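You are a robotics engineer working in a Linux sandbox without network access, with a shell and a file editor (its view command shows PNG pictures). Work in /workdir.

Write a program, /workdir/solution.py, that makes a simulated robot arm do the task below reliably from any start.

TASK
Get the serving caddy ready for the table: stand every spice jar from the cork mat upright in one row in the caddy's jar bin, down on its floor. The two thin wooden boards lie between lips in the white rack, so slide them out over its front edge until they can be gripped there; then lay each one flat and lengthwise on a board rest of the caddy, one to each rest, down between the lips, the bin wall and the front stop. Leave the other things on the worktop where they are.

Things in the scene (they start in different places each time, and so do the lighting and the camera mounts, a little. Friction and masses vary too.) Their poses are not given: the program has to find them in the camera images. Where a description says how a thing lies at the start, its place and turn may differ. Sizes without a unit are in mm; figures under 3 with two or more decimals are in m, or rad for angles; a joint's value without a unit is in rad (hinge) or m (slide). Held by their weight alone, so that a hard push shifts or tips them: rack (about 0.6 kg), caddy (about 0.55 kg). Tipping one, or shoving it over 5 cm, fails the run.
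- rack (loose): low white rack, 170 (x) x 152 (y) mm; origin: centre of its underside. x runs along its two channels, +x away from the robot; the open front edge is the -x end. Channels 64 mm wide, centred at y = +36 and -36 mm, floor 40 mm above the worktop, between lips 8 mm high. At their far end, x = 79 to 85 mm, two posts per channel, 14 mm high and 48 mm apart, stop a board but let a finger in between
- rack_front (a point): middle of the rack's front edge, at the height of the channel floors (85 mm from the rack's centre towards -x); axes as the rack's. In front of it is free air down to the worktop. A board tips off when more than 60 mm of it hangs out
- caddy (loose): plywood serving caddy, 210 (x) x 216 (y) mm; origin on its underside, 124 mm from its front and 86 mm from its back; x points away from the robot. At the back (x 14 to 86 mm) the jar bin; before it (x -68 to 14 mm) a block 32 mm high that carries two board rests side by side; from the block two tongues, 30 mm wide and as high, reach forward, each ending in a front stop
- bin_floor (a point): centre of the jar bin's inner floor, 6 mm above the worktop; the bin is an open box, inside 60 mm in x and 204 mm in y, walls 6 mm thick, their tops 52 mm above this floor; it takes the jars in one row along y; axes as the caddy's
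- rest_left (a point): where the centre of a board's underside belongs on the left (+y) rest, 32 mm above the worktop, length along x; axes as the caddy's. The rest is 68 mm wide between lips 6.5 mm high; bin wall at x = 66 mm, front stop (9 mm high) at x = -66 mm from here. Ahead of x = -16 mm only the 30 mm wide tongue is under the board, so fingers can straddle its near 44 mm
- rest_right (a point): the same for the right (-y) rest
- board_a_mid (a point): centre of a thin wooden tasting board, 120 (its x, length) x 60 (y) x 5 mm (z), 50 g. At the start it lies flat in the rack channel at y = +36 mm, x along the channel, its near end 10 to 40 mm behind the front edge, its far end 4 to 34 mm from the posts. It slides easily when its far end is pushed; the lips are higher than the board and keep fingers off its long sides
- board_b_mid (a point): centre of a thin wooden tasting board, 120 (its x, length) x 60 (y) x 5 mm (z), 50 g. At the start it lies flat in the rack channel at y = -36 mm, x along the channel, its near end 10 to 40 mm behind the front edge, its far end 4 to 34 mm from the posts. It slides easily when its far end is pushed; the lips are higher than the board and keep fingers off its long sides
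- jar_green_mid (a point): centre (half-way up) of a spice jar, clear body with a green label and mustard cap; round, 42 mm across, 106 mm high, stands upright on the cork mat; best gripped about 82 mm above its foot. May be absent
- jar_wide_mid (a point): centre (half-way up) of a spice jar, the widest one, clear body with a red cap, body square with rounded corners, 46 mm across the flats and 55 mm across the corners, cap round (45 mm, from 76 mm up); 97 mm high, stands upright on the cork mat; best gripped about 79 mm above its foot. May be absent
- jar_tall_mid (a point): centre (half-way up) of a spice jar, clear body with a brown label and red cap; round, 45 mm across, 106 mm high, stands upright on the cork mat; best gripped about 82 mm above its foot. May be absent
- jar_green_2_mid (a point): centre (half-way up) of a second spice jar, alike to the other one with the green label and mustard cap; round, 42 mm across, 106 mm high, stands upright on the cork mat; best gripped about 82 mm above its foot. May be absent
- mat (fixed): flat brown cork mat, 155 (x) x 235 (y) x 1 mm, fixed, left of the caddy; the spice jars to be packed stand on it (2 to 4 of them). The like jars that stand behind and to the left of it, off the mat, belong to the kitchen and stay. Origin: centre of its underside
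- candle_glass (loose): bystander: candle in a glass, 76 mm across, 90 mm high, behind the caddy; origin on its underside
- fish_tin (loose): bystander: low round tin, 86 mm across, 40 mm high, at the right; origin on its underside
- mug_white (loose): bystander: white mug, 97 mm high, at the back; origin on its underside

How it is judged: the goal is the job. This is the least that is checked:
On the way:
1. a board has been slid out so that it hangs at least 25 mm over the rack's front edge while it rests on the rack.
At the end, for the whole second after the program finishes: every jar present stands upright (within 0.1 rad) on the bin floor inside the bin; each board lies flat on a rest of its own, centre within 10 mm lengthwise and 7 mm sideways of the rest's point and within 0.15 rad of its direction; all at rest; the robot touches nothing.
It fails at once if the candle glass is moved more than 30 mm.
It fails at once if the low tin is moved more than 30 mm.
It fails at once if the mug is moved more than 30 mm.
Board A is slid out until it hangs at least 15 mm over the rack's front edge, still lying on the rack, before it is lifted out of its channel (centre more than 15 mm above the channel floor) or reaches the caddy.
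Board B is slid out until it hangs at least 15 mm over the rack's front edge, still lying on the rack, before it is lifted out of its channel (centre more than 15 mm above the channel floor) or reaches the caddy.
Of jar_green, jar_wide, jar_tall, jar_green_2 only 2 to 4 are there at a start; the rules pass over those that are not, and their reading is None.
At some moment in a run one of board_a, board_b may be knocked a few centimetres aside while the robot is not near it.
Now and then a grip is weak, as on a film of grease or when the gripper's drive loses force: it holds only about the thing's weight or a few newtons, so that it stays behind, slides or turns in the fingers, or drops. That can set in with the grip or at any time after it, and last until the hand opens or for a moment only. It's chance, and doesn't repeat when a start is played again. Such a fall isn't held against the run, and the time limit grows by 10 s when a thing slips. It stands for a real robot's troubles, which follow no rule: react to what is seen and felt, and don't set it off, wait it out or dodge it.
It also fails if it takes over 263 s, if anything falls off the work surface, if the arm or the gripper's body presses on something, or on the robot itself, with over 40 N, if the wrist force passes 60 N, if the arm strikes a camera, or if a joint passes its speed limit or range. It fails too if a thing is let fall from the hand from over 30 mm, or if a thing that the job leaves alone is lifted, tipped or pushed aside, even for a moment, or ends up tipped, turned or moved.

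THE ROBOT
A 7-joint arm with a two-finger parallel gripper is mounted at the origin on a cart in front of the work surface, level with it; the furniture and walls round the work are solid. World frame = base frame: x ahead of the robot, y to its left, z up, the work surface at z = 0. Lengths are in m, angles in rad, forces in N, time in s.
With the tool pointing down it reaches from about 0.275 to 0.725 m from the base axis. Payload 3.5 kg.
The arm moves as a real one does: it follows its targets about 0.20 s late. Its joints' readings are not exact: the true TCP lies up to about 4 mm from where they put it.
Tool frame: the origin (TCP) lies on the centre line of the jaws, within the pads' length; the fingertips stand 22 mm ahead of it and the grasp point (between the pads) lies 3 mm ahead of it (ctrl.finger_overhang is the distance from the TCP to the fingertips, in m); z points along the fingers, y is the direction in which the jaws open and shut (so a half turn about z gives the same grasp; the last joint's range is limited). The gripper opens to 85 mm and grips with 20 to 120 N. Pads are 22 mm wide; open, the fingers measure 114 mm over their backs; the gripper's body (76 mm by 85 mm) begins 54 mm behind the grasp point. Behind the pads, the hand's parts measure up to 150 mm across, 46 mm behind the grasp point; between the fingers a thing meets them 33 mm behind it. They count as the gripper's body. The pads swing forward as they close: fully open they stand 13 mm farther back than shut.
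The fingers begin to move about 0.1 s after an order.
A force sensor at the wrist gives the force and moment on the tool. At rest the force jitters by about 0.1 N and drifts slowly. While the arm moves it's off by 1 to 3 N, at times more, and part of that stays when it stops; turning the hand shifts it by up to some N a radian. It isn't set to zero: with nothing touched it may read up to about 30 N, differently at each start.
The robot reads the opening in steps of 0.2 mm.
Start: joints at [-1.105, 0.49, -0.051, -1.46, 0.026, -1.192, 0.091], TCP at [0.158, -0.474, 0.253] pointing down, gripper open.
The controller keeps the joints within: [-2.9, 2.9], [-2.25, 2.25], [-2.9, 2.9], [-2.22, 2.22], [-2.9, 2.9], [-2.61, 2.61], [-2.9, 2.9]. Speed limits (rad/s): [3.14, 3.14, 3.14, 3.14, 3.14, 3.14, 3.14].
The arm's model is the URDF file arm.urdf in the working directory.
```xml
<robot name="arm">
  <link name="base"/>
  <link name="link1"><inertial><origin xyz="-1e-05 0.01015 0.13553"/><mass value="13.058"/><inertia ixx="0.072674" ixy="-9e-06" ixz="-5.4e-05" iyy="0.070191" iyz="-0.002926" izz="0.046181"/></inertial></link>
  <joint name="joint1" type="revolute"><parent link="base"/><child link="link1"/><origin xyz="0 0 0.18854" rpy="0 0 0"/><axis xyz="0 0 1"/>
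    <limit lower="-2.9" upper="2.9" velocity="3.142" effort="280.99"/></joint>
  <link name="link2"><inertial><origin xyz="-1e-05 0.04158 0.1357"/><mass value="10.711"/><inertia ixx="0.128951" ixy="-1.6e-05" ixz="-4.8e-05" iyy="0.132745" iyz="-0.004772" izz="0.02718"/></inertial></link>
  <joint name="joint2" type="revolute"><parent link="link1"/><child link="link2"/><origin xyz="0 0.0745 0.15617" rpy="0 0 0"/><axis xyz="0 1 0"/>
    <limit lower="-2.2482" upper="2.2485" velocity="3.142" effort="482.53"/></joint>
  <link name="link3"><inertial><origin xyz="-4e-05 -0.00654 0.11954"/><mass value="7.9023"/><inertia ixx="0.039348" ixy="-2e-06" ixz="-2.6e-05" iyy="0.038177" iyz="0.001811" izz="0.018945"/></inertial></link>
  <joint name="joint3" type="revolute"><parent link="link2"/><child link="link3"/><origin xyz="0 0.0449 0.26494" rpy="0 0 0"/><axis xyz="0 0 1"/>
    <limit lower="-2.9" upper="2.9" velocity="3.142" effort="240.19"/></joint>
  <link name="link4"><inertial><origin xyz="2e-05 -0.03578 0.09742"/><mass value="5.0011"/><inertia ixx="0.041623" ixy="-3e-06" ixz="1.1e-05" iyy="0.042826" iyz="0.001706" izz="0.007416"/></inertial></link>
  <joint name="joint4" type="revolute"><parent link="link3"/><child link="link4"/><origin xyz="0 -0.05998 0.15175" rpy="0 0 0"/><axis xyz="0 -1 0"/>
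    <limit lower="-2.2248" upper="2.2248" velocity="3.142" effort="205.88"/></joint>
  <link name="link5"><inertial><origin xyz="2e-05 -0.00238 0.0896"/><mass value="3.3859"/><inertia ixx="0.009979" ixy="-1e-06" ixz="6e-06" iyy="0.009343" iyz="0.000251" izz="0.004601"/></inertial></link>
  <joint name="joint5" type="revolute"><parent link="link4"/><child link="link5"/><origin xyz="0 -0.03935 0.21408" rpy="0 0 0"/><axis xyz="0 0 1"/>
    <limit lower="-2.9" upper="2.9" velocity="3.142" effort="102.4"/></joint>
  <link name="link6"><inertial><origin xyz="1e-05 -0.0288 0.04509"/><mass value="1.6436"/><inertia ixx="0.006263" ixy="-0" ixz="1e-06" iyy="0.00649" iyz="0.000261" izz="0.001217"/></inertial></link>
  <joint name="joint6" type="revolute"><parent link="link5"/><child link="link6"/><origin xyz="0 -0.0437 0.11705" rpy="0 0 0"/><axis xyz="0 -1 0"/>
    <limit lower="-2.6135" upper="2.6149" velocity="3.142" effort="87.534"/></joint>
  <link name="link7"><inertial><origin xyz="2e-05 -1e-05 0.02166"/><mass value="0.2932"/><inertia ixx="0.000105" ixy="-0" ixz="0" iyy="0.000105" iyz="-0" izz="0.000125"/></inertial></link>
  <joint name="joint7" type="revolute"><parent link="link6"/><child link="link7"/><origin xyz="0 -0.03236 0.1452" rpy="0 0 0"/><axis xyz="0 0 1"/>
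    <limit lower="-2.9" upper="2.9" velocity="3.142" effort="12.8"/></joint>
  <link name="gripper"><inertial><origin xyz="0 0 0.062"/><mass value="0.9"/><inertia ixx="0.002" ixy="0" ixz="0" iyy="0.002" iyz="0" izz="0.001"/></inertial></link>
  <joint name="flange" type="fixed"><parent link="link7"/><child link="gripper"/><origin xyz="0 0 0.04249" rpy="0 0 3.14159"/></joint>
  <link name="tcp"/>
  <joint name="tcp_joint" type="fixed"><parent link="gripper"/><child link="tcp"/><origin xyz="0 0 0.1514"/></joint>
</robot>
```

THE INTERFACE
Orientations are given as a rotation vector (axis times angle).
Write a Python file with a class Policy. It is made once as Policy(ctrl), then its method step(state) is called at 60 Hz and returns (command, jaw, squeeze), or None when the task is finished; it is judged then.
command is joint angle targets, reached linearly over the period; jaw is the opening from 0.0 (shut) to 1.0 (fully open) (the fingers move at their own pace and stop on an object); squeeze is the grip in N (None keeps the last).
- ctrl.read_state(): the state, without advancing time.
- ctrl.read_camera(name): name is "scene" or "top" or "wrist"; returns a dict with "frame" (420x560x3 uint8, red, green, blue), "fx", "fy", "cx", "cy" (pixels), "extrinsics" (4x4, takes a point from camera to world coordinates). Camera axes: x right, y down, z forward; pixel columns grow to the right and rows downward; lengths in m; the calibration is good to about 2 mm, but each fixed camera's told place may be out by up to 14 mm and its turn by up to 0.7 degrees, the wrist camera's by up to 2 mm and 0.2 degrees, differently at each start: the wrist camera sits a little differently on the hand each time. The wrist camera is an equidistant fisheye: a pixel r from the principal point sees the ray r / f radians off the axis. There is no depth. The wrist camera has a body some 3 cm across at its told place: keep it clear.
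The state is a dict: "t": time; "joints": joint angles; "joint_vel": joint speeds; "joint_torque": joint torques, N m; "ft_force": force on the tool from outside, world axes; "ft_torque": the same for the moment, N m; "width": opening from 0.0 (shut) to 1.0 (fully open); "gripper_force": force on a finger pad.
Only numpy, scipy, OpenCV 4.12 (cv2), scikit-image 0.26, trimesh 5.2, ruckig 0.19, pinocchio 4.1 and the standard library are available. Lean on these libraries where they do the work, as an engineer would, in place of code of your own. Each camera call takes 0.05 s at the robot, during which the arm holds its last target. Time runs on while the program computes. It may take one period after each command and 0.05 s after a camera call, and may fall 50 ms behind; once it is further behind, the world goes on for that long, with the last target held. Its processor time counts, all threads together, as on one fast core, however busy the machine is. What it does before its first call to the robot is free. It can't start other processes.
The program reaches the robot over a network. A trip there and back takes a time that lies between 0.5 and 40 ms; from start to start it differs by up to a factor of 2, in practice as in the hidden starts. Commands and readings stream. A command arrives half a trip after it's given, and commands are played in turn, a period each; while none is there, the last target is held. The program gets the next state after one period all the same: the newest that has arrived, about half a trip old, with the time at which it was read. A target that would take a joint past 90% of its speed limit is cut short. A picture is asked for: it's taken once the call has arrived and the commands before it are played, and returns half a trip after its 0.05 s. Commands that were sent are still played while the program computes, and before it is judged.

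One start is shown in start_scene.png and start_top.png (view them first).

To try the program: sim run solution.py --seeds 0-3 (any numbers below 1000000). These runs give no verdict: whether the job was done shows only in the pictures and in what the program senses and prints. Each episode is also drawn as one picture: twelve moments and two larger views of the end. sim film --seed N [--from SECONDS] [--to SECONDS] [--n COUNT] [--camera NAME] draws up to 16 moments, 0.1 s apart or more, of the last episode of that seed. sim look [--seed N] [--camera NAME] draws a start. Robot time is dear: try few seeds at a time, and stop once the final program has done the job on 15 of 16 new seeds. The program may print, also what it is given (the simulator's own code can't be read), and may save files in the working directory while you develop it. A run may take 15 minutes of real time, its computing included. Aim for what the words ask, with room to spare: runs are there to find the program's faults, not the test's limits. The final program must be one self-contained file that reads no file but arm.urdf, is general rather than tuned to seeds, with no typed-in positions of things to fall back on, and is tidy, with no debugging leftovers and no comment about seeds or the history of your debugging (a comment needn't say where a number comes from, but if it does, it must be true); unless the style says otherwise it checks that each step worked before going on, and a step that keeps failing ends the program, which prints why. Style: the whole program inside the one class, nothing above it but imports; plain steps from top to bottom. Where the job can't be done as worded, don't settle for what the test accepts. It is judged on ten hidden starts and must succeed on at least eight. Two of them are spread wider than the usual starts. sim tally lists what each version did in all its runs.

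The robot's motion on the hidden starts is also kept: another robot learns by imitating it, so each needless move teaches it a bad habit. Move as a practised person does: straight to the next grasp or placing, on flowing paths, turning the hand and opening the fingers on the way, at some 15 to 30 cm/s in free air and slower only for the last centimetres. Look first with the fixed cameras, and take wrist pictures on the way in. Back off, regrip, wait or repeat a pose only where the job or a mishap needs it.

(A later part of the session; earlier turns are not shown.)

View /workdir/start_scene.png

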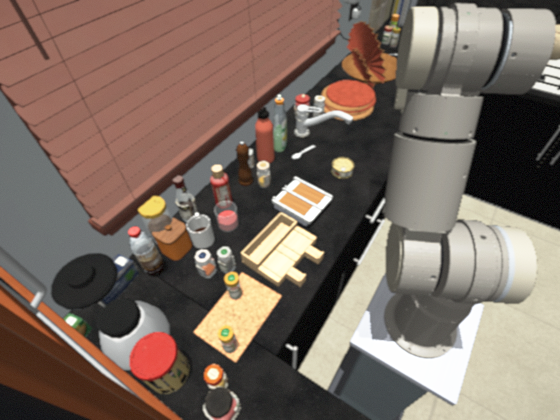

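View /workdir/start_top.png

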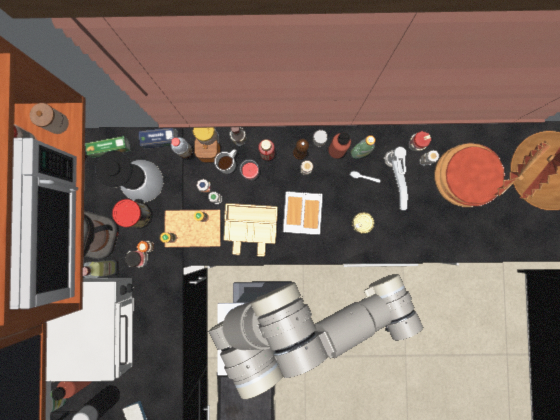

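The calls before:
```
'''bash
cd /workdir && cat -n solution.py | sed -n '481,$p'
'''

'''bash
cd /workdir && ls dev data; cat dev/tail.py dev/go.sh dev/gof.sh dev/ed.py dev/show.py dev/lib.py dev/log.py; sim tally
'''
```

```text
   481	        return (abs(x + .052) < .0075 and abs(abs(y) - .052) < .0055 and z < .036
   482	                and max(abs(roll), abs(pitch)) < .05 and abs(np.sin(yaw)) < .09)
   483	
   484	    # ------------------------------------------------------------------ mishaps
   485	
   486	    def check_load(self, thing):
   487	        """After a slip or a bump: carries on with a firm grip, and puts the thing down from a weak one."""
   488	        yield from self.until(lambda: not len(self.plan) and self.length(self.here() - self.goal()) < .012)
   489	        place = self.combine(self.here(), self.load["pose"])
   490	        if self.width() > self.load["width"] - .006:
   491	            if thing["lying"]:
   492	                raise RuntimeError("it cannot be stood up")
   493	            self.load["doubt"] = .04
   494	            self.see_load(self.look("wrist"), thing)
   495	            if self.grip_is_firm():
   496	                return
   497	            if "kind" in thing and self.apart(self.here(), self.load["from"]) > .015:
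   498	                self.load["watched"] = False
   499	                return
   500	            self.load["watched"] = False
   501	            place = self.combine(self.here(), self.load["pose"])
   502	            level = self.combine(self.here(), self.load["pose"] * (1, 1, 1, 1, 0, 1))
   503	            tips = self.apply(self.frame(self.here()), list(product((-.012, .012), (-.04, .04), [-.018])))
   504	            drop = (tips[:, 2] - self.ground(tips, thing)).min()
   505	            if "kind" in thing:
   506	                drop = min(drop, place[2] - self.ground(place[None], thing)[0])
   507	            else:
   508	                drop = min(drop, self.here()[2] - .01 - self.ground(level[None], thing)[0])
   509	            yield from self.set_down(self.here() - (0, 0, drop, 0, 0, 0), .006)
   510	            yield from self.release(.016)
   511	        self.load = None
   512	        thing.update(lost=True, pose=np.r_[place[:2], thing["pose"][2:]])
   513	
   514	    def search(self, thing, spot, home):
   515	        """Looks for a thing from above: where it was last, then over its home and over the caddy."""
   516	        self.gap = self.STROKE if self.width() < .03 else self.gap
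   517	        yield from self.rise(max(self.goal()[2], .17), 0)
   518	        yield from self.settle(.02)
   519	        for place in (None, thing["pose"], home, self.caddy):
   520	            if place is not None:
   521	                self.gap = self.STROKE
   522	                xy = place[:2] - .03 * self.frame(self.goal())[:2, 0]
   523	                yield from self.move(np.r_[xy, .24, 0, 0, self.goal()[5]])
   524	                yield from self.settle(.015)
   525	            if spot(self.look("wrist"), thing):
   526	                thing["lost"] = False
   527	                return
   528	        raise RuntimeError("it is nowhere to be seen")
   529	
   530	    def spot_jar(self, view, jar):
   531	        """Looks for a jar all over the picture, standing or lying."""
   532	        centre, others = view["hand"][:2, 3], [other for other in self.jars if other is not jar and not other["lost"]]
   533	        for floor in (.003, .032):
   534	            for kind, xy in self.find_caps(view, centre, (.25, .25), floor):
   535	                ground = self.ground(xy[None], jar)[0]
   536	                if kind == jar["kind"] and abs(ground - floor) < .01 and all(
   537	                        self.apart(xy, other["pose"]) > .03 for other in others):
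   538	                    jar.update(pose=np.r_[xy, ground, 0, 0, 0], lying=False)
   539	                    if self.see_jar(view, jar, .015):
   540	                        return True
   541	
   542	        # A lying jar is posed at the middle of its cap, with x from foot to cap.
   543	        radius, fits = jar["width"] / 2, []
   544	        for xy in self.patches(view, jar, jar["skirt_colour"], .035, (2e-4, 25e-4)):
   545	            guess = np.r_[xy, self.ground(xy[None], jar)[0] + radius, 0, 0, 0]
   546	            guesses = self.around(guess, x=(.012, .003), y=(.012, .003), yaw=(np.pi, .07))
   547	            fits.append(self.fit_lying_jar(view, guesses, jar))
   548	        pose, share = max(fits, key=lambda fit: fit[1], default=(None, 0))
   549	        if share > .55:
   550	            jar.update(pose=pose, lying=True)
   551	        return share > .55
   552	
   553	    def spot_board(self, view, board):
   554	        """Looks for a board all over the picture, lying level or aslant."""
   555	        fits = []
   556	        for xy in self.patches(view, board, "board", .025, (25e-4, 200e-4)):
   557	            for height in (.0025, .022, .042):
   558	                eye = view["extrinsics"][:3, 3]
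   559	                centre = eye + (np.r_[xy, .025] - eye) * (eye[2] - height) / (eye[2] - .025)
   560	                guesses = self.around(np.r_[centre, 0, 0, 0], x=(.02, .005), y=(.02, .005), yaw=(np.pi / 2, .1))
   561	                pose = self.fit_board(view, guesses, [.01, .01, .01, .1, .1, .1], reaches=(16, 12))[0]
   562	                fits.append(self.fit_board(view, pose, [.02, .02, .02, .3, .3, .2], reaches=(12, 9, 5, 3)))
   563	        pose, share = max(fits, key=lambda fit: fit[1], default=(None, 0))
   564	        if share > .55:
   565	            board["pose"] = pose
   566	        return share > .55
   567	
   568	    def patches(self, view, thing, name, height, areas):
   569	        """Middles of the patches of a colour and size that no other known thing explains."""
   570	        cell = .003
   571	        colour, grid = self.plan_view(view, view["hand"][:2, 3], (.27, .27), height, cell)
   572	        mask = ndimage.binary_opening(colour(name), np.ones((2, 2)))
   573	        screens = [self.solid(other) for other in self.jars + self.boards
   574	                   if other is not thing and (other["done"] or "kind" in other and not other["lost"])]
   575	        if name == "board":
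   576	            screens.append((self.mat, self.MAT + (-.005, .005, -.005, .005, 0, height)))
   577	        mask[mask] = self.visible(view, np.c_[grid[mask], np.full(mask.sum(), height)], screens)
   578	        labels, count = ndimage.label(mask)
   579	        patches = [grid[labels == index] for index in range(1, count + 1)]
   580	        return [patch.mean(0) for patch in patches
   581	                if areas[0] < len(patch) * cell ** 2 < areas[1] and self.clutter.query(patch.mean(0))[0] > .02]
   582	
   583	    def put_off(self, jar):
   584	        """Leaves a fallen jar until the mat is clear, unless it lies on the caddy."""
   585	        if not any(other is not jar and not (other["done"] or other["lying"]) for other in self.jars):
   586	            return False
   587	        if self.covers(self.caddy, self.CADDY, jar["pose"][None], .01).any():
   588	            return False
   589	        self.jars = [other for other in self.jars if other is not jar] + [jar]
   590	        return True
   591	
   592	    def stand_up(self, jar):
   593	        """Lays a fallen jar on a free part of the mat, grips it there at a slant and turns it upright."""
   594	        def hand_at(pose, height=0., pitch=0.):
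   595	            return self.on(pose + (0, 0, height, 0, side * pitch, (1 - side) * np.pi / 2), 0, 0, .003)
   596	
   597	        side = 1 if abs(self.wrap(jar["pose"][5] - np.arctan2(*jar["pose"][1::-1]))) < 2 else -1
   598	        yield from self.rise(.165)
   599	        self.gap = jar["width"] + .03
   600	        yield from self.move(hand_at(self.on(jar["pose"], -.02, 0, 0), .14))
   601	        yield from self.settle(.01)
   602	        jar["lost"] = True
   603	        if not self.spot_jar(self.look("wrist"), jar) or not jar["lying"]:
   604	            raise RuntimeError("it does not lie where it was seen")
   605	        grasp = self.on(jar["pose"], -.013, 0, .002)
   606	        tips = self.apply(self.frame(grasp), list(product((-.012, .012), (-.04, -.03, .03, .04), [-.004])))
   607	        if (tips[:, 2] < self.ground(tips, jar)).any() or self.headroom(hand_at(grasp), self.gap, jar) < 0:
   608	            raise RuntimeError("the fingers find no room beside it")
   609	        yield from self.move(hand_at(grasp, .07), blend=.01)
   610	        yield from self.move(hand_at(grasp), speed=.1, limit=8)
   611	        yield from self.settle(.003)
   612	        yield from self.grip(jar, jar["width"], 40, watched=False)
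   613	
   614	        def room(spot):
   615	            under = self.apply(self.frame(spot), np.mgrid[-.1:.05:.01, -.05:.051:.01, 0:1].reshape(3, -1).T)
   616	            leaning = (hand_at(spot, .003, np.pi / 4), hand_at(spot, .06, -np.pi / 4))
   617	            return (min(.03, *(self.headroom(hand, .06, jar) for hand in leaning)) - self.ground(under, jar).max()
   618	                    - self.apart(spot, self.on(self.mat, -.05, -.02, 0)) / 100)
   619	
   620	        spots = self.around(self.mat + (0, 0, jar["width"] / 2 + .003, 0, 0, 0), x=(.075, .025), y=(.1, .025))
   621	        spots[:, 5] = np.arctan2(spots[:, 1], spots[:, 0]) + np.pi / 2
   622	        spot = max(spots, key=room)
   623	        yield from self.rise(.165)
   624	        yield from self.move(hand_at(spot, .14), blend=.01)
   625	        yield from self.set_down(hand_at(spot), .006)
   626	        yield from self.release(.01)
   627	        jar["pose"] = self.on(spot, .013, 0, 0)
   628	        yield from self.move(hand_at(spot, .004), blend=.002)
   629	        yield from self.move(hand_at(spot, .004, np.pi / 4), speed=.15)
   630	        yield from self.settle(.002)
   631	        yield from self.grip(jar, jar["width"], 40, watched=False)
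   632	
   633	        standing = jar["height"] - .023 - jar["width"] / 2 - .002
   634	        yield from self.move(hand_at(spot, standing + .03, np.pi / 4), blend=.04)
   635	        yield from self.move(hand_at(spot, standing + .03, -np.pi / 4), speed=.2)
   636	        yield from self.set_down(hand_at(spot, standing, -np.pi / 4), .01)
   637	        yield from self.release(.02)
   638	        jar.update(pose=np.r_[spot[:2], .001, 0, 0, 0], lying=False, lost=False)
   639	        yield from self.move(self.on(self.goal(), 0, 0, .07), speed=.15, blend=.015)
   640	        yield from self.move(hand_at(spot, .17), blend=.03)
   641	
   642	    # ------------------------------------------------------------------ the fingers
   643	
   644	    def width(self):
   645	        return self.state["width"] * self.STROKE
   646	
   647	    def grip_is_firm(self):
   648	        return self.state["gripper_force"] > .6 * self.squeeze
   649	
   650	    def grip(self, thing, width, squeeze, watched=True):
   651	        opening = self.gap
   652	        self.gap, self.squeeze = 0., squeeze
   653	        yield from self.until(lambda: self.grip_is_firm() and self.width() < width + .003
   654	                              or self.width() < width - .006)
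   655	        if not (self.grip_is_firm() and width - .006 < self.width() < width + .011):
   656	            self.gap = opening
   657	            yield from self.until(lambda: self.width() > opening - .004)
   658	            raise RuntimeError("the fingers did not get a firm hold")
   659	        pose = self.within(self.here(), thing["pose"]) * (1, 0, 1, 0, 0, 0)
   660	        self.load = {"pose": pose, "first": pose, "from": self.here(), "width": width, "watched": watched,
   661	                     "doubt": .003}
   662	
   663	    def release(self, play):
   664	        self.load, self.gap = None, min(self.width() + play, self.STROKE)
   665	        yield from self.until(lambda: self.width() > self.gap - play / 2)
   666	
   667	    def holding(self, pose):
   668	        """The hand's pose that puts the held thing at a pose."""
   669	        return self.pose_of(self.frame(pose) @ np.linalg.inv(self.frame(self.load["pose"])))
   670	
   671	    def see_load(self, view, thing):
   672	        """Measures how the thing sits in the fingers: it can have slid down, and turned about the jaw axis."""
   673	        view = dict(view, hand=np.eye(4), extrinsics=self.mount)
   674	        first = self.load["first"]
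   675	        if "kind" in thing:
   676	            guesses = self.around(first, x=(.004, .002), z=(.04, .002), pitch=(.2, .05))
   677	            guesses = guesses[guesses[:, 2] < first[2] + .009]
   678	            guesses[:, 0] += guesses[:, 2] * np.sin(guesses[:, 4])
   679	            pose, share = self.fit_jar(view, guesses, thing, [.01, .002, .01, 0, .1, 0])
   680	            if abs(pose[4]) < .045:
   681	                upright = np.r_[pose[0] + thing["height"] * pose[4], pose[1:3], 0, 0, 0]
   682	                pose, share = self.fit_jar(view, upright, thing, [.01, .002, .01, 0, 0, 0])
   683	        else:
   684	            guesses = self.around(first, x=(.006, .003), z=(.012, .004), pitch=(1.5, .06))
   685	            guesses = guesses[guesses[:, 4] > -.15]
   686	            guesses[:, 2] -= guesses[:, 0] * np.sin(guesses[:, 4])
   687	            guesses[:, 0] *= np.cos(guesses[:, 4])
   688	            pose, share = self.fit_board(view, guesses, [.01, .002, .01, .02, .2, .02])
   689	        if share > .55:
   690	            moved = abs(pose[2] - first[2]) > .0035 or abs(pose[4]) > .045
   691	            self.load.update(pose=pose if moved else np.r_[pose[0], first[1:]], doubt=.006 if moved else .003)
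   692	
   693	    # ------------------------------------------------------------------ moving
   694	
   695	    def move(self, goal, speed=.28, blend=0., limit=12.):
   696	        """Strokes to the goal and returns once no more than `blend` of the way is left.
   697	
   698	        Strokes that overlap add up, which rounds the corners of the path."""
   699	        self.add_stroke(goal, speed)
   700	        while self.length(self.plan.sum(0)) > blend + 1e-6:
   701	            yield from self.tick(limit)
   702	
   703	    def rise(self, height, blend=.025):
   704	        goal = self.goal()
   705	        if goal[2] < height - .001:
   706	            goal[2] = height
   707	            yield from self.move(goal, blend=blend)
   708	
   709	    def add_stroke(self, goal, speed):
   710	        change = self.reachable(goal) - self.goal()
   711	        length = self.length(change)
   712	        ramp = max(.15, min(.42, 1.6 * length ** .5, 3 * speed))
   713	        profile = np.convolve(np.ones(int(length / speed * self.RATE) + 1), np.hanning(int(ramp * self.RATE) + 2))
   714	        self.plan = np.pad(self.plan, ((0, max(0, len(profile) - len(self.plan))), (0, 0)))
   715	        self.plan[:len(profile)] += np.outer(profile / profile.sum(), change)
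   716	
   717	    def reachable(self, goal):
   718	        """The goal with its turn inside the last joint's range, drawn in where the elbow would straighten."""
   719	        goal = np.array(goal, float)
   720	        bearing = np.arctan2(goal[1], goal[0])
< truncated lines 241-433 >
...rs(self.sample(view, grid)), grid[..., :2]
   914	
   915	    def colours(self, rgb):
   916	        """Returns a function that marks the pixels belonging to any of the named colour classes."""
   917	        hsv = cv2.cvtColor(rgb / 255, cv2.COLOR_RGB2HSV)
   918	        hsv[..., 0] -= 360 * (hsv[..., 0] > 300)
   919	        return lambda *names: np.float32(np.any([cv2.inRange(hsv, *self.COLOURS[name]) for name in names], 0))
   920	
   921	    def find_sprite(self, view, pale, warm, height, yaws):
   922	        """Best match on the worktop of a thing made of pale and of warm-coloured boxes: (score, pose)."""
   923	        cell = .004
   924	        colour, grid = self.plan_view(view, *self.REACH, height, cell)
   925	        seen = 2 * np.dstack([colour("bright"), colour("warm")]) - 1
   926	        n = round((np.abs(np.vstack([*pale, *warm])[:, :4]).max() + .03) / cell)
   927	        flat = cell * np.mgrid[-n:n + 1, -n:n + 1].transpose(1, 2, 0)
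   928	        sprite = np.zeros((2 * n + 1, 2 * n + 1, 3), np.float32)
   929	        for layer, boxes in enumerate(([*pale, *warm], warm)):
   930	            for box in boxes:
   931	                inside = np.minimum(flat - box[0:4:2], box[1:4:2] - flat) / cell + .5
   932	                sprite[..., layer] = np.maximum(sprite[..., layer], np.clip(inside, 0, 1).prod(-1))
   933	        sprite[..., 2] = cv2.dilate(sprite[..., 0], np.ones((7, 7)))
   934	        matches = []
   935	        for yaw in yaws:
   936	            drawn = cv2.warpAffine(sprite, cv2.getRotationMatrix2D((n, n), np.degrees(yaw), 1), sprite.shape[:2])
   937	            score = cv2.matchTemplate(seen, 2 * drawn[..., :2] - drawn[..., 2:], cv2.TM_CCORR)
   938	            i, j = np.unravel_index(score.argmax(), score.shape)
   939	            matches.append((score[i, j] / (2 * drawn[..., 2].sum()), np.r_[grid[i + n, j + n], 0, 0, 0, yaw]))
   940	        return max(matches, key=lambda match: match[0])
   941	
   942	    def find_caps(self, view, centre, half, floor=0., least=.5):
   943	        """Upright jars by the colours of their caps: a list of (kind, xy), the clearest first."""
   944	        cell, n = .002, 16
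   945	        colour, grid = self.plan_view(view, centre, half, floor + .103, cell)
   946	        radius = cell * np.hypot(*np.mgrid[-n:n + 1, -n:n + 1])
   947	
   948	        def share(name, inner, outer):
   949	            ring = np.float32((radius >= inner) & (radius <= outer))
   950	            return cv2.filter2D(colour(name), -1, ring / ring.sum(), borderType=cv2.BORDER_CONSTANT)
   951	
   952	        label = share("green", 0, .009)
   953	        scores = {"green": share("mustard", .014, .019) * np.minimum(1, 1.6 * label),
   954	                  "wide": share("pink", .014, .021) * np.minimum(1, 3 * label),
   955	                  "tall": share("red", .014, .021) * (1 - share("red", .026, .030)) * (1 - share("grey", 0, .009))
   956	                  * np.minimum(1, 10 * share("cork", 0, .012))}
   957	        peaks = [(score[i, j], kind, grid[i, j]) for kind, score in scores.items()
   958	                 for i, j in np.argwhere((score == ndimage.maximum_filter(score, n)) & (score > least))]
   959	        caps = []
   960	        for _, kind, xy in sorted(peaks, key=lambda peak: -peak[0]):
   961	            if all(np.linalg.norm(xy - other) > .035 for _, other in caps):
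   962	                caps.append((kind, xy))
   963	        return caps
   964	
   965	    # ------------------------------------------------------------------ outline fitting
   966	
   967	    def fit(self, view, guesses, shape, contrast, spread, screens=(), reaches=(9, 5, 3)):
   968	        """Takes the best of the guessed poses and moves it until the shape's outline lies on edges in the picture.
   969	
   970	        shape(pose) gives outline points, each with its tangent and outward direction, in the thing's frame.
   971	        spread is how far each pose coordinate is expected to be off; reaches are search distances in pixels.
   972	        Returns the pose and the share of the visible outline that the picture confirms."""
   973	        guesses = np.atleast_2d(guesses)
   974	        start = pose = self.best_guess(view, guesses, shape, contrast, screens) if len(guesses) > 1 else guesses[0]
   975	        stiffness = np.diag(1 / (np.array(spread) + 1e-7) ** 2)
   976	        for reach in reaches:
   977	            edges = shape(pose) @ self.frame(pose)[:3, :3].T
   978	            edges = edges[self.visible(view, edges[:, 0] + pose[:3], screens)]
   979	            if len(edges) < 12:
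   980	                return start, 0.
   981	            points = edges[:, 0] + pose[:3]
   982	            across = self.pixel_across(view, points, edges)
   983	            steps = np.arange(-reach - 2.5, reach + 3, .5)
   984	            strip = self.sample(view, points[:, None] + steps[:, None] * across[:, None])
   985	            strength = contrast(strip[:, :-10], strip[:, 10:], edges)
   986	            found = strength.max(1) > .45
   987	            window = (strength * np.exp(-.3 * (steps[5:-5] / reach) ** 2)).argmax(1)[:, None] + np.arange(10)
   988	            slope = np.take_along_axis((np.diff(strip, axis=1) ** 2).sum(2), window, 1) ** 2 + 1e-9
   989	            miss = np.average(steps[window] + .25, axis=1, weights=slope)
   990	            turn = np.cross(edges[:, 0], across) @ pin.rpy.computeRpyJacobian(pose[3:], pin.WORLD)
   991	            jacobian = np.c_[across, turn] / (across ** 2).sum(1, keepdims=True)
   992	            left = miss
   993	            for tolerance in reach / np.arange(1, 5):
   994	                weight = found / (1 + (left / tolerance) ** 2) ** 2 / 4
   995	                change = np.linalg.solve(jacobian.T * weight @ jacobian + stiffness,
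   996	                                         jacobian.T @ (weight * miss) + stiffness @ (start - pose))
   997	                left = miss - jacobian @ change
   998	            pose = pose + change
   999	        return pose, np.mean(found & (np.abs(left) < 1.5))
  1000	
  1001	    def best_guess(self, view, guesses, shape, contrast, screens):
  1002	        edges = shape(guesses[0])
  1003	        seen = self.visible(view, self.apply(self.frame(guesses[0]), edges[:, 0]), screens)
  1004	        if not seen.any():
  1005	            return guesses[0]
  1006	        edges = edges[seen][::seen.sum() // 70 + 1]
  1007	        edges = edges @ Rotation.from_euler("xyz", guesses[:, 3:]).as_matrix().transpose(0, 2, 1)[:, None]
  1008	        points = edges[:, :, 0] + guesses[:, None, :3]
  1009	        across = 4 * self.pixel_across(view, points, edges)
  1010	        strength = contrast(self.sample(view, points - across), self.sample(view, points + across), edges[0])
  1011	        return guesses[strength.mean(1).argmax()]
  1012	
  1013	    @staticmethod
  1014	    def around(pose, **offsets):
  1015	        """All combinations of offsets from a pose, each given as coordinate=(largest, step); the pose is first."""
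  1016	        ranges = [offsets.get(name, (0, 1)) for name in ("x", "y", "z", "roll", "pitch", "yaw")]
  1017	        steps = [np.fft.ifftshift(step * np.arange(-round(most / step), round(most / step) + 1))
  1018	                 for most, step in ranges]
  1019	        return pose + np.stack(np.meshgrid(*steps, indexing="ij"), -1).reshape(-1, 6)
  1020	
  1021	    @staticmethod
  1022	    def pixel_across(view, points, edges):
  1023	        """The world step that crosses each outline point outwards by one pixel."""
  1024	        ray = points - view["extrinsics"][:3, 3]
  1025	        normal = np.cross(edges[..., 1, :], ray)
  1026	        scale = np.linalg.norm(ray, axis=-1) / view["fx"] / (np.linalg.norm(normal, axis=-1) + 1e-12)
  1027	        return normal * np.copysign(scale, (normal * edges[..., 2, :]).sum(-1))[..., None]
  1028	
  1029	    def visible(self, view, points, screens):
  1030	        """Which points are in the picture and hidden neither by the hand nor by a (pose, boxes) screen."""
  1031	        pixels = self.project(view, points)
  1032	        seen = ((pixels > 6) & (pixels < (553, 413))).all(1)
  1033	        if "hand" in view:
  1034	            side, tip = view["gap"] / 2, -self.tip_depth(view["gap"])
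  1035	            half = np.array([[-.013, .013, side + .002, side + .012, tip - .002, tip + .04],
  1036	                             [-.02, .02, side + .002, .08, tip + .03, .08], [-.04, .039, 0, .08, .076, .1],
  1037	                             [-.02, .02, .012, .08, .045, .08]])
  1038	            hand = np.vstack([half, half[:, [0, 1, 3, 2, 4, 5]] * (1, 1, -1, -1, 1, 1)])
  1039	            screens = [*screens, (self.pose_of(view["hand"]), hand)]
  1040	        for pose, boxes in screens:
  1041	            back = np.linalg.inv(self.frame(pose))
  1042	            seen &= ~self.blocked(self.apply(back, view["extrinsics"][:3, 3]), self.apply(back, points), boxes)
  1043	        return seen
  1044	
  1045	    @staticmethod
  1046	    def blocked(eye, points, boxes, beyond=1.):
  1047	        """Which rays from the eye meet one of the boxes within `beyond` times the distance to their points."""
  1048	        hits = (boxes.reshape(-1, 3, 2) - eye[:, None]) / ((points - eye)[:, None, :, None] + 1e-12)
  1049	        enter, leave = hits.min(3).max(2), hits.max(3).min(2)
  1050	        return ((enter < leave) & (leave > 0) & (enter < beyond)).any(1)
  1051	
  1052	    def eye(self, view, pose):
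  1053	        """The camera's place in the frame of a pose."""
  1054	        return self.apply(np.linalg.inv(self.frame(pose)), view["extrinsics"][:3, 3])
  1055	
  1056	    def box_outline(self, eye, boxes, rounding):
  1057	        edges = []
  1058	        for box in boxes.reshape(-1, 3, 2):
  1059	            facing = np.c_[eye < box[:, 0], eye > box[:, 1]]
  1060	            for (a, b, c), i, j in product(((0, 1, 2), (1, 2, 0), (2, 0, 1)), (0, 1), (0, 1)):
  1061	                along = np.arange(box[a, 0] + .004, box[a, 1] - .003, .003)
  1062	                if facing[b, i] != facing[c, j] and len(along):
  1063	                    corner, point, normal = np.zeros((3, 3))
  1064	                    corner[[b, c]], point[[b, c]] = (2 * i - 1, 2 * j - 1), (box[b, i], box[c, j])
  1065	                    normal[[b, c]] = corner[[b, c]] * np.abs(eye - point)[[c, b]]
  1066	                    normal /= np.linalg.norm(normal)
  1067	                    line = point + rounding * (normal - corner) + np.outer(along, np.eye(3)[a])
  1068	                    edges.append(np.stack(np.broadcast_arrays(line, np.eye(3)[a], normal), 1))
  1069	        edges = np.vstack(edges)
  1070	        return edges[~self.blocked(eye, edges[:, 0] + .003 * edges[:, 2], boxes, np.inf)]
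  1071	
  1072	    @staticmethod
  1073	    def circle(radius, height=0.):
  1074	        angle = np.linspace(0, 2 * np.pi, 72, endpoint=False)
  1075	        outward = np.c_[np.cos(angle), np.sin(angle), 0 * angle]
  1076	        return np.stack([radius * outward + (0, 0, height), np.cross((0, 0, 1), outward), outward], 1)
  1077	
  1078	    @staticmethod
  1079	    def any_edge(inner, outer, _=None):
  1080	        return np.minimum(1.5, np.linalg.norm(inner - outer, axis=-1) / (.13 * (inner + outer).max(-1) + 12))
  1081	
  1082	    def measure(self, view, name, pose, boxes, off=.004):
  1083	        """Measures the caddy or the rack, which may be some way off its last known place."""
  1084	        screens = [self.solid(board) for board in self.boards if board["done"] or self.way_out(board) < .02]
  1085	        if self.load and self.load["width"] > .05:
  1086	            screens.append((self.combine(self.pose_of(view["hand"]), self.load["pose"]), self.BOARD))
  1087	        guesses = self.around(pose, x=(off, .004), y=(off, .004), yaw=(.12 if name == "rack" else 0, .04))
  1088	        pose, share = self.fit_solid(view, guesses, boxes, [.01, .01, .003, 0, 0, .03], screens=screens)
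  1089	        if share < .4:
  1090	            raise RuntimeError(f"the {name} is not where it was seen")
  1091	        return pose
  1092	
  1093	    def fit_solid(self, view, guesses, boxes, spread, **how):
  1094	        """Fits the caddy or the rack: light against the dark worktop."""
  1095	        def contrast(inner, outer, _):
  1096	            inner, outer = inner[..., 0], outer[..., 0]
  1097	            return np.clip((inner - outer) / (.35 * (inner + outer + 10)), 0, 1) * 90 / (50 + outer)
  1098	
  1099	        return self.fit(view, guesses, lambda pose: self.box_outline(self.eye(view, pose), boxes, .002),
  1100	                        contrast, spread, **how)
  1101	
  1102	    def fit_board(self, view, guesses, spread, **how):
  1103	        """Fits a board: redder than anything round it, in light and in shade."""
  1104	        def contrast(inner, outer, _):
  1105	            inner, outer = ((rgb[..., 0] - rgb[..., 1]) / (rgb[..., 0] + 25) for rgb in (inner, outer))
  1106	            return np.clip((inner - outer) / .12, 0, 1.5) * (inner > .12)
  1107	
  1108	        return self.fit(view, guesses, lambda pose: self.box_outline(self.eye(view, pose), self.BOARD, .0005),
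  1109	                        contrast, spread, **how)
  1110	
  1111	    def fit_jar(self, view, guesses, jar, spread):
  1112	        """Fits a jar, posed at its foot, by its cap's top rim and the near side of the cap's lower rim."""
  1113	        top = self.circle(jar["cap_radius"], jar["height"])
  1114	        low = self.circle(jar["skirt_radius"], jar["skirt"])
  1115	
  1116	        def shape(pose):
  1117	            return np.vstack([top, low[low[:, 2] @ self.eye(view, pose) > .04]])
  1118	
  1119	        def contrast(inner, outer, _):
  1120	            return self.any_edge(inner, outer) * self.colours(inner)(*jar["cap_colours"])
  1121	
  1122	        return self.fit(view, guesses, shape, contrast, spread, reaches=(6, 3, 2))
  1123	
  1124	    def fit_lying_jar(self, view, guesses, jar):
  1125	        """Fits a lying jar by its two sides and the upper halves of its cap's rims."""
  1126	        radius = jar["skirt_radius"]
  1127	        rims = np.vstack([self.circle(radius, x) for x in (-.01, .01)])[..., [2, 0, 1]]
  1128	        rims = rims[rims[:, 2, 2] > .4][::2]
  1129	        rims[:, 2] = np.sign(rims[:, 0, :1]) * (1, 0, 0)
  1130	
  1131	        def shape(pose):
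  1132	            across = np.cross((1, 0, 0), self.eye(view, pose))
  1133	            across /= np.linalg.norm(across)
  1134	            return np.vstack([rims, [[(x, 0, 0) + side * radius * across, (1, 0, 0), side * across]
  1135	                                     for x in np.arange(.02 - jar["height"], .008, .003) for side in (-1, 1)]])
  1136	
  1137	        def contrast(inner, outer, _):
  1138	            return self.any_edge(inner, outer)
  1139	
  1140	        return self.fit(view, guesses, shape, contrast, [.01, .01, .002, 0, 0, .1])
```

```text
data:
A.txt
B.txt
C.txt
D.txt
out.txt
out_A.txt
out_B.txt
out_C.txt
out_D.txt
r1.pkl
r2.pkl
r3.pkl
r4.pkl
r5.pkl
r6.pkl
r7.pkl
rA.pkl
rB.pkl
rC.pkl
rD.pkl
start0.pkl
start1.pkl
start10.pkl
start11.pkl
start2.pkl
start3.pkl
start4.pkl
start5.pkl
start6.pkl
start7.pkl
start8.pkl
start9.pkl
sv2.pkl
sv6.pkl
sv9.pkl

dev:
cap0.py
draft1.py
ed.py
f_A.py
f_B.py
f_C.py
f_D.py
fault.py
go.sh
gof.sh
lib.py
log.py
logged.py
main.txt
plot.py
see.txt
show.py
survey.py
t1.py
t2.py
t3.py
t4.py
t5.py
t6.py
tail.py
v0.py
v1.py
v2.py
v3.py
v4.py
vis.py
vis2.py


import pickle, time, sys
np.set_printoptions(precision=4,suppress=True,linewidth=200)
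Base=Policy
class Policy(Base):
    def __init__(s,ctrl):
        s.L=[];s.P=[];s.N=[]
        super().__init__(ctrl)
        s.key=int(abs(s.state['ft_force'][0])*1e6);print('KEY',s.key)
    def note(s,*w):
        s.N.append('%.2f #%d '%(s.state['t'],len(s.P)-1)+' '.join(str(round(float(x),4)) if isinstance(x,float) else str(x) for x in w))
    def look(s,n):
        v=super().look(n);s.P.append({**{k:x for k,x in v.items() if k!='rgb'},'t':s.state['t']});return v
    def fit(s,view,g,*a,**k):
        t=time.process_time();r=super().fit(view,g,*a,**k);f=sys._getframe
        s.note('fit',f(1).f_code.co_name,f(2).f_code.co_name,r[0],'d',(r[0]-np.atleast_2d(g)[0])[[0,1,2,5]],'share %.2f'%r[1],'%dms'%((time.process_time()-t)*1e3));return r
    def set_down(s,goal,doubt=.003):
        r=yield from super().set_down(goal,doubt);s.note('touch',r,s.here()[2]-goal[2],doubt);return r
    def grip(s,thing,*a,**k):
        yield from super().grip(thing,*a,**k);s.note('grip',thing['name'],s.width(),s.load['pose'])
    def on_rest(s,b):
        r=super().on_rest(b);s.note('on_rest',r,s.within(s.caddy,b['pose']));return r
    def in_bin(s,j,o):
        r=super().in_bin(j,o);s.note('in_bin',r,s.within(s.caddy,j['pose'])[:3]-(.05,j['slot'],.006));return r
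    def brake(s):
        s.note('BRAKE');super().brake()
    def dump(s):
        pickle.dump((s.P,s.L,s.N),open('data/run_%d.pkl'%s.key,'wb'))
    def step(s,st):
        try: r=super().step(st)
        except Exception:
            s.dump();raise
        s.L.append(np.r_[st['t'],s.target,s.hand(st['joints'])[:3,3],st['ft_force'],st['ft_torque'],st['width']*85,st['gripper_force'],s.gap*1000,st['joints']])
        if r is None or np.linalg.norm(s.felt())>45 and s.state['t']>getattr(s,'td',0): s.dump();s.td=s.state['t']+1
        return r
#!/bin/bash
# usage: go.sh SEEDS   runs the logged copy of the program
cd /workdir; cat solution.py dev/tail.py ${EXTRA} > dev/logged.py
sim run dev/logged.py --seeds $1 > data/out.txt; grep -v 'KEY\|printed:' data/out.txt
awk '/^seed .*(ran|fail|error)/{s=$2;sub(":","",s)} /KEY/{print "mv data/run_"$2".pkl data/r"s".pkl"}' data/out.txt | sh
#!/bin/bash
# usage: gof.sh name seed "dict(...)"
cd /workdir; (cat solution.py dev/tail.py; echo "FAULT=$3"; cat dev/fault.py) > dev/f_$1.py
sim run dev/f_$1.py --seeds $2 > data/out_$1.txt; echo "== $1 $3"; grep -v 'KEY\|printed:\|^1 run' data/out_$1.txt
mv data/run_$(awk '/KEY/{print $2}' data/out_$1.txt).pkl data/r$1.pkl
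class Ed:
    def __init__(s,f='/workdir/solution.py'): s.f=f;s.s=open(f).read()
    def __call__(s,a,b):
        assert s.s.count(a)==1,(s.s.count(a),a)
        s.s=s.s.replace(a,b);open(s.f,'w').write(s.s)
from lib import *
import sys
P,L,N=load('r'+sys.argv[1]);print('\n'.join(N))
W=[]
for i,p in enumerate(P):
    im=cv2.resize(p['frame'],None,fx=.6,fy=.6,interpolation=cv2.INTER_AREA);cv2.putText(im,'%d %.1f'%(i,p['t']),(3,15),0,.5,(0,255,255),2);W.append(im)
save('a',grid(W,6))
import pickle,cv2,numpy as np, pinocchio as pin
np.set_printoptions(precision=4,suppress=True,linewidth=170)
def proj(c,P,fish):
    E=c['extrinsics'];p=(P-E[:3,3])@E[:3,:3]
    if fish:
        r=np.hypot(p[...,0],p[...,1])+1e-12;k=np.arctan2(r,p[...,2])/r
    else:k=1/p[...,2]
    return np.stack([p[...,0]*k*c['fx']+c['cx'],p[...,1]*k*c['fy']+c['cy']],-1)
def rect(c,ctr,half,z,res,fish=True):
    X,Y=np.meshgrid(np.arange(ctr[0]+half,ctr[0]-half,-res),np.arange(ctr[1]+half,ctr[1]-half,-res),indexing='ij')
    uv=proj(c,np.stack([X,Y,0*X+z],-1),fish).astype('f4')
    return cv2.remap(c['frame'],uv,None,cv2.INTER_CUBIC)
def grid(L,n):
    L=list(L)
    while len(L)%n: L.append(L[0]*0)
    return np.vstack([np.hstack(L[i:i+n]) for i in range(0,len(L),n)])
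def save(n,im): cv2.imwrite(f'pics/{n}.png',np.ascontiguousarray(im[...,::-1]))
def load(n): return pickle.load(open(f'data/{n}.pkl','rb'))
def V(c,n=None):
    c=dict(c);c['name']=n or c['name'];c['rgb']=c['frame'].astype('f4')
    if c['name']=='wrist' and 'hand' not in c:
        M=np.array([[-0.0001,-0.9606,-0.2779,0.0718],[1,0,-0.0004,-0.0111],[0.0003,-0.2779,0.9606,-0.1202],[0,0,0,1]])
        c['hand']=c['extrinsics']@np.linalg.inv(M)@np.diag([1,-1,-1,1.]);c['gap']=c['st']['width']*.085 if 'st' in c else .085
    return c
def draw(v,dbg,im=None,k=2):
    if im is None: im=cv2.resize(v['frame'],None,fx=k,fy=k,interpolation=cv2.INTER_CUBIC)
    uv=(proj(v,dbg[0],v['name']=='wrist')+.5)*k
    for p,f,l in zip(uv,dbg[1],dbg[2]):
        cv2.circle(im,(int(p[0]),int(p[1])),1,(120,120,255) if not f else (0,255,0) if abs(l)<.6 else (255,0,255) if l>0 else (255,0,0),-1)
    return im
from lib import *
import sys
P,L,N=load('r'+sys.argv[1]);L=np.array(L);a,b=map(float,sys.argv[2:4]);k=int(sys.argv[4]) if len(sys.argv)>4 else 3
np.set_printoptions(precision=1)
for l in L[(L[:,0]>=a)&(L[:,0]<=b)][::k]: print('%.2f'%l[0],l[1:4]*1000,l[7:10]*1000,l[10:13]-L[0,10:13],np.round((l[13:16]-L[0,13:16])*100),l[16:19])
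version 1, dev/cap0.py: 2 runs, on seeds 0-1; peak wrist force 0 N, highest fall 0 mm, largest shift of a thing to be left alone 0 mm
version 2, dev/cap0.py: 12 runs, on seeds 0-11; peak wrist force 0 N, highest fall 0 mm, largest shift of a thing to be left alone 0 mm
version 3, dev/survey.py: 3 runs, on seeds 2,6,9; peak wrist force 48 N, highest fall 0 mm, largest shift of a thing to be left alone 0 mm
version 4, dev/logged.py: 1 runs, on seeds 1; peak wrist force 11 N, highest fall 0 mm, largest shift of a thing to be left alone 0 mm
version 5, dev/logged.py: 1 runs, on seeds 1; peak wrist force 11 N, highest fall 0 mm, largest shift of a thing to be left alone 0 mm
version 6, dev/logged.py: 1 runs, on seeds 1; peak wrist force 65 N, highest fall 0 mm, largest shift of a thing to be left alone 0 mm
version 7, dev/logged.py: 6 runs, on seeds 2-7; peak wrist force 60 N, highest fall 0 mm, largest shift of a thing to be left alone 0 mm
version 8, dev/logged.py: 1 runs, on seeds 2; peak wrist force 20 N, highest fall 0 mm, largest shift of a thing to be left alone 0 mm
version 9, dev/f_C.py: 1 runs, on seeds 10; peak wrist force 8 N, highest fall 40 mm, largest shift of a thing to be left alone 0 mm
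version 10, dev/f_D.py: 1 runs, on seeds 11; peak wrist force 8 N, highest fall 12 mm, largest shift of a thing to be left alone 0 mm
version 11, dev/f_B.py: 1 runs, on seeds 8; peak wrist force 42 N, highest fall 0 mm, largest shift of a thing to be left alone 0 mm
version 12, dev/f_A.py: 1 runs, on seeds 7; peak wrist force 8 N, highest fall 84 mm, largest shift of a thing to be left alone 0 mm
The program as it stands hasn't run.
```

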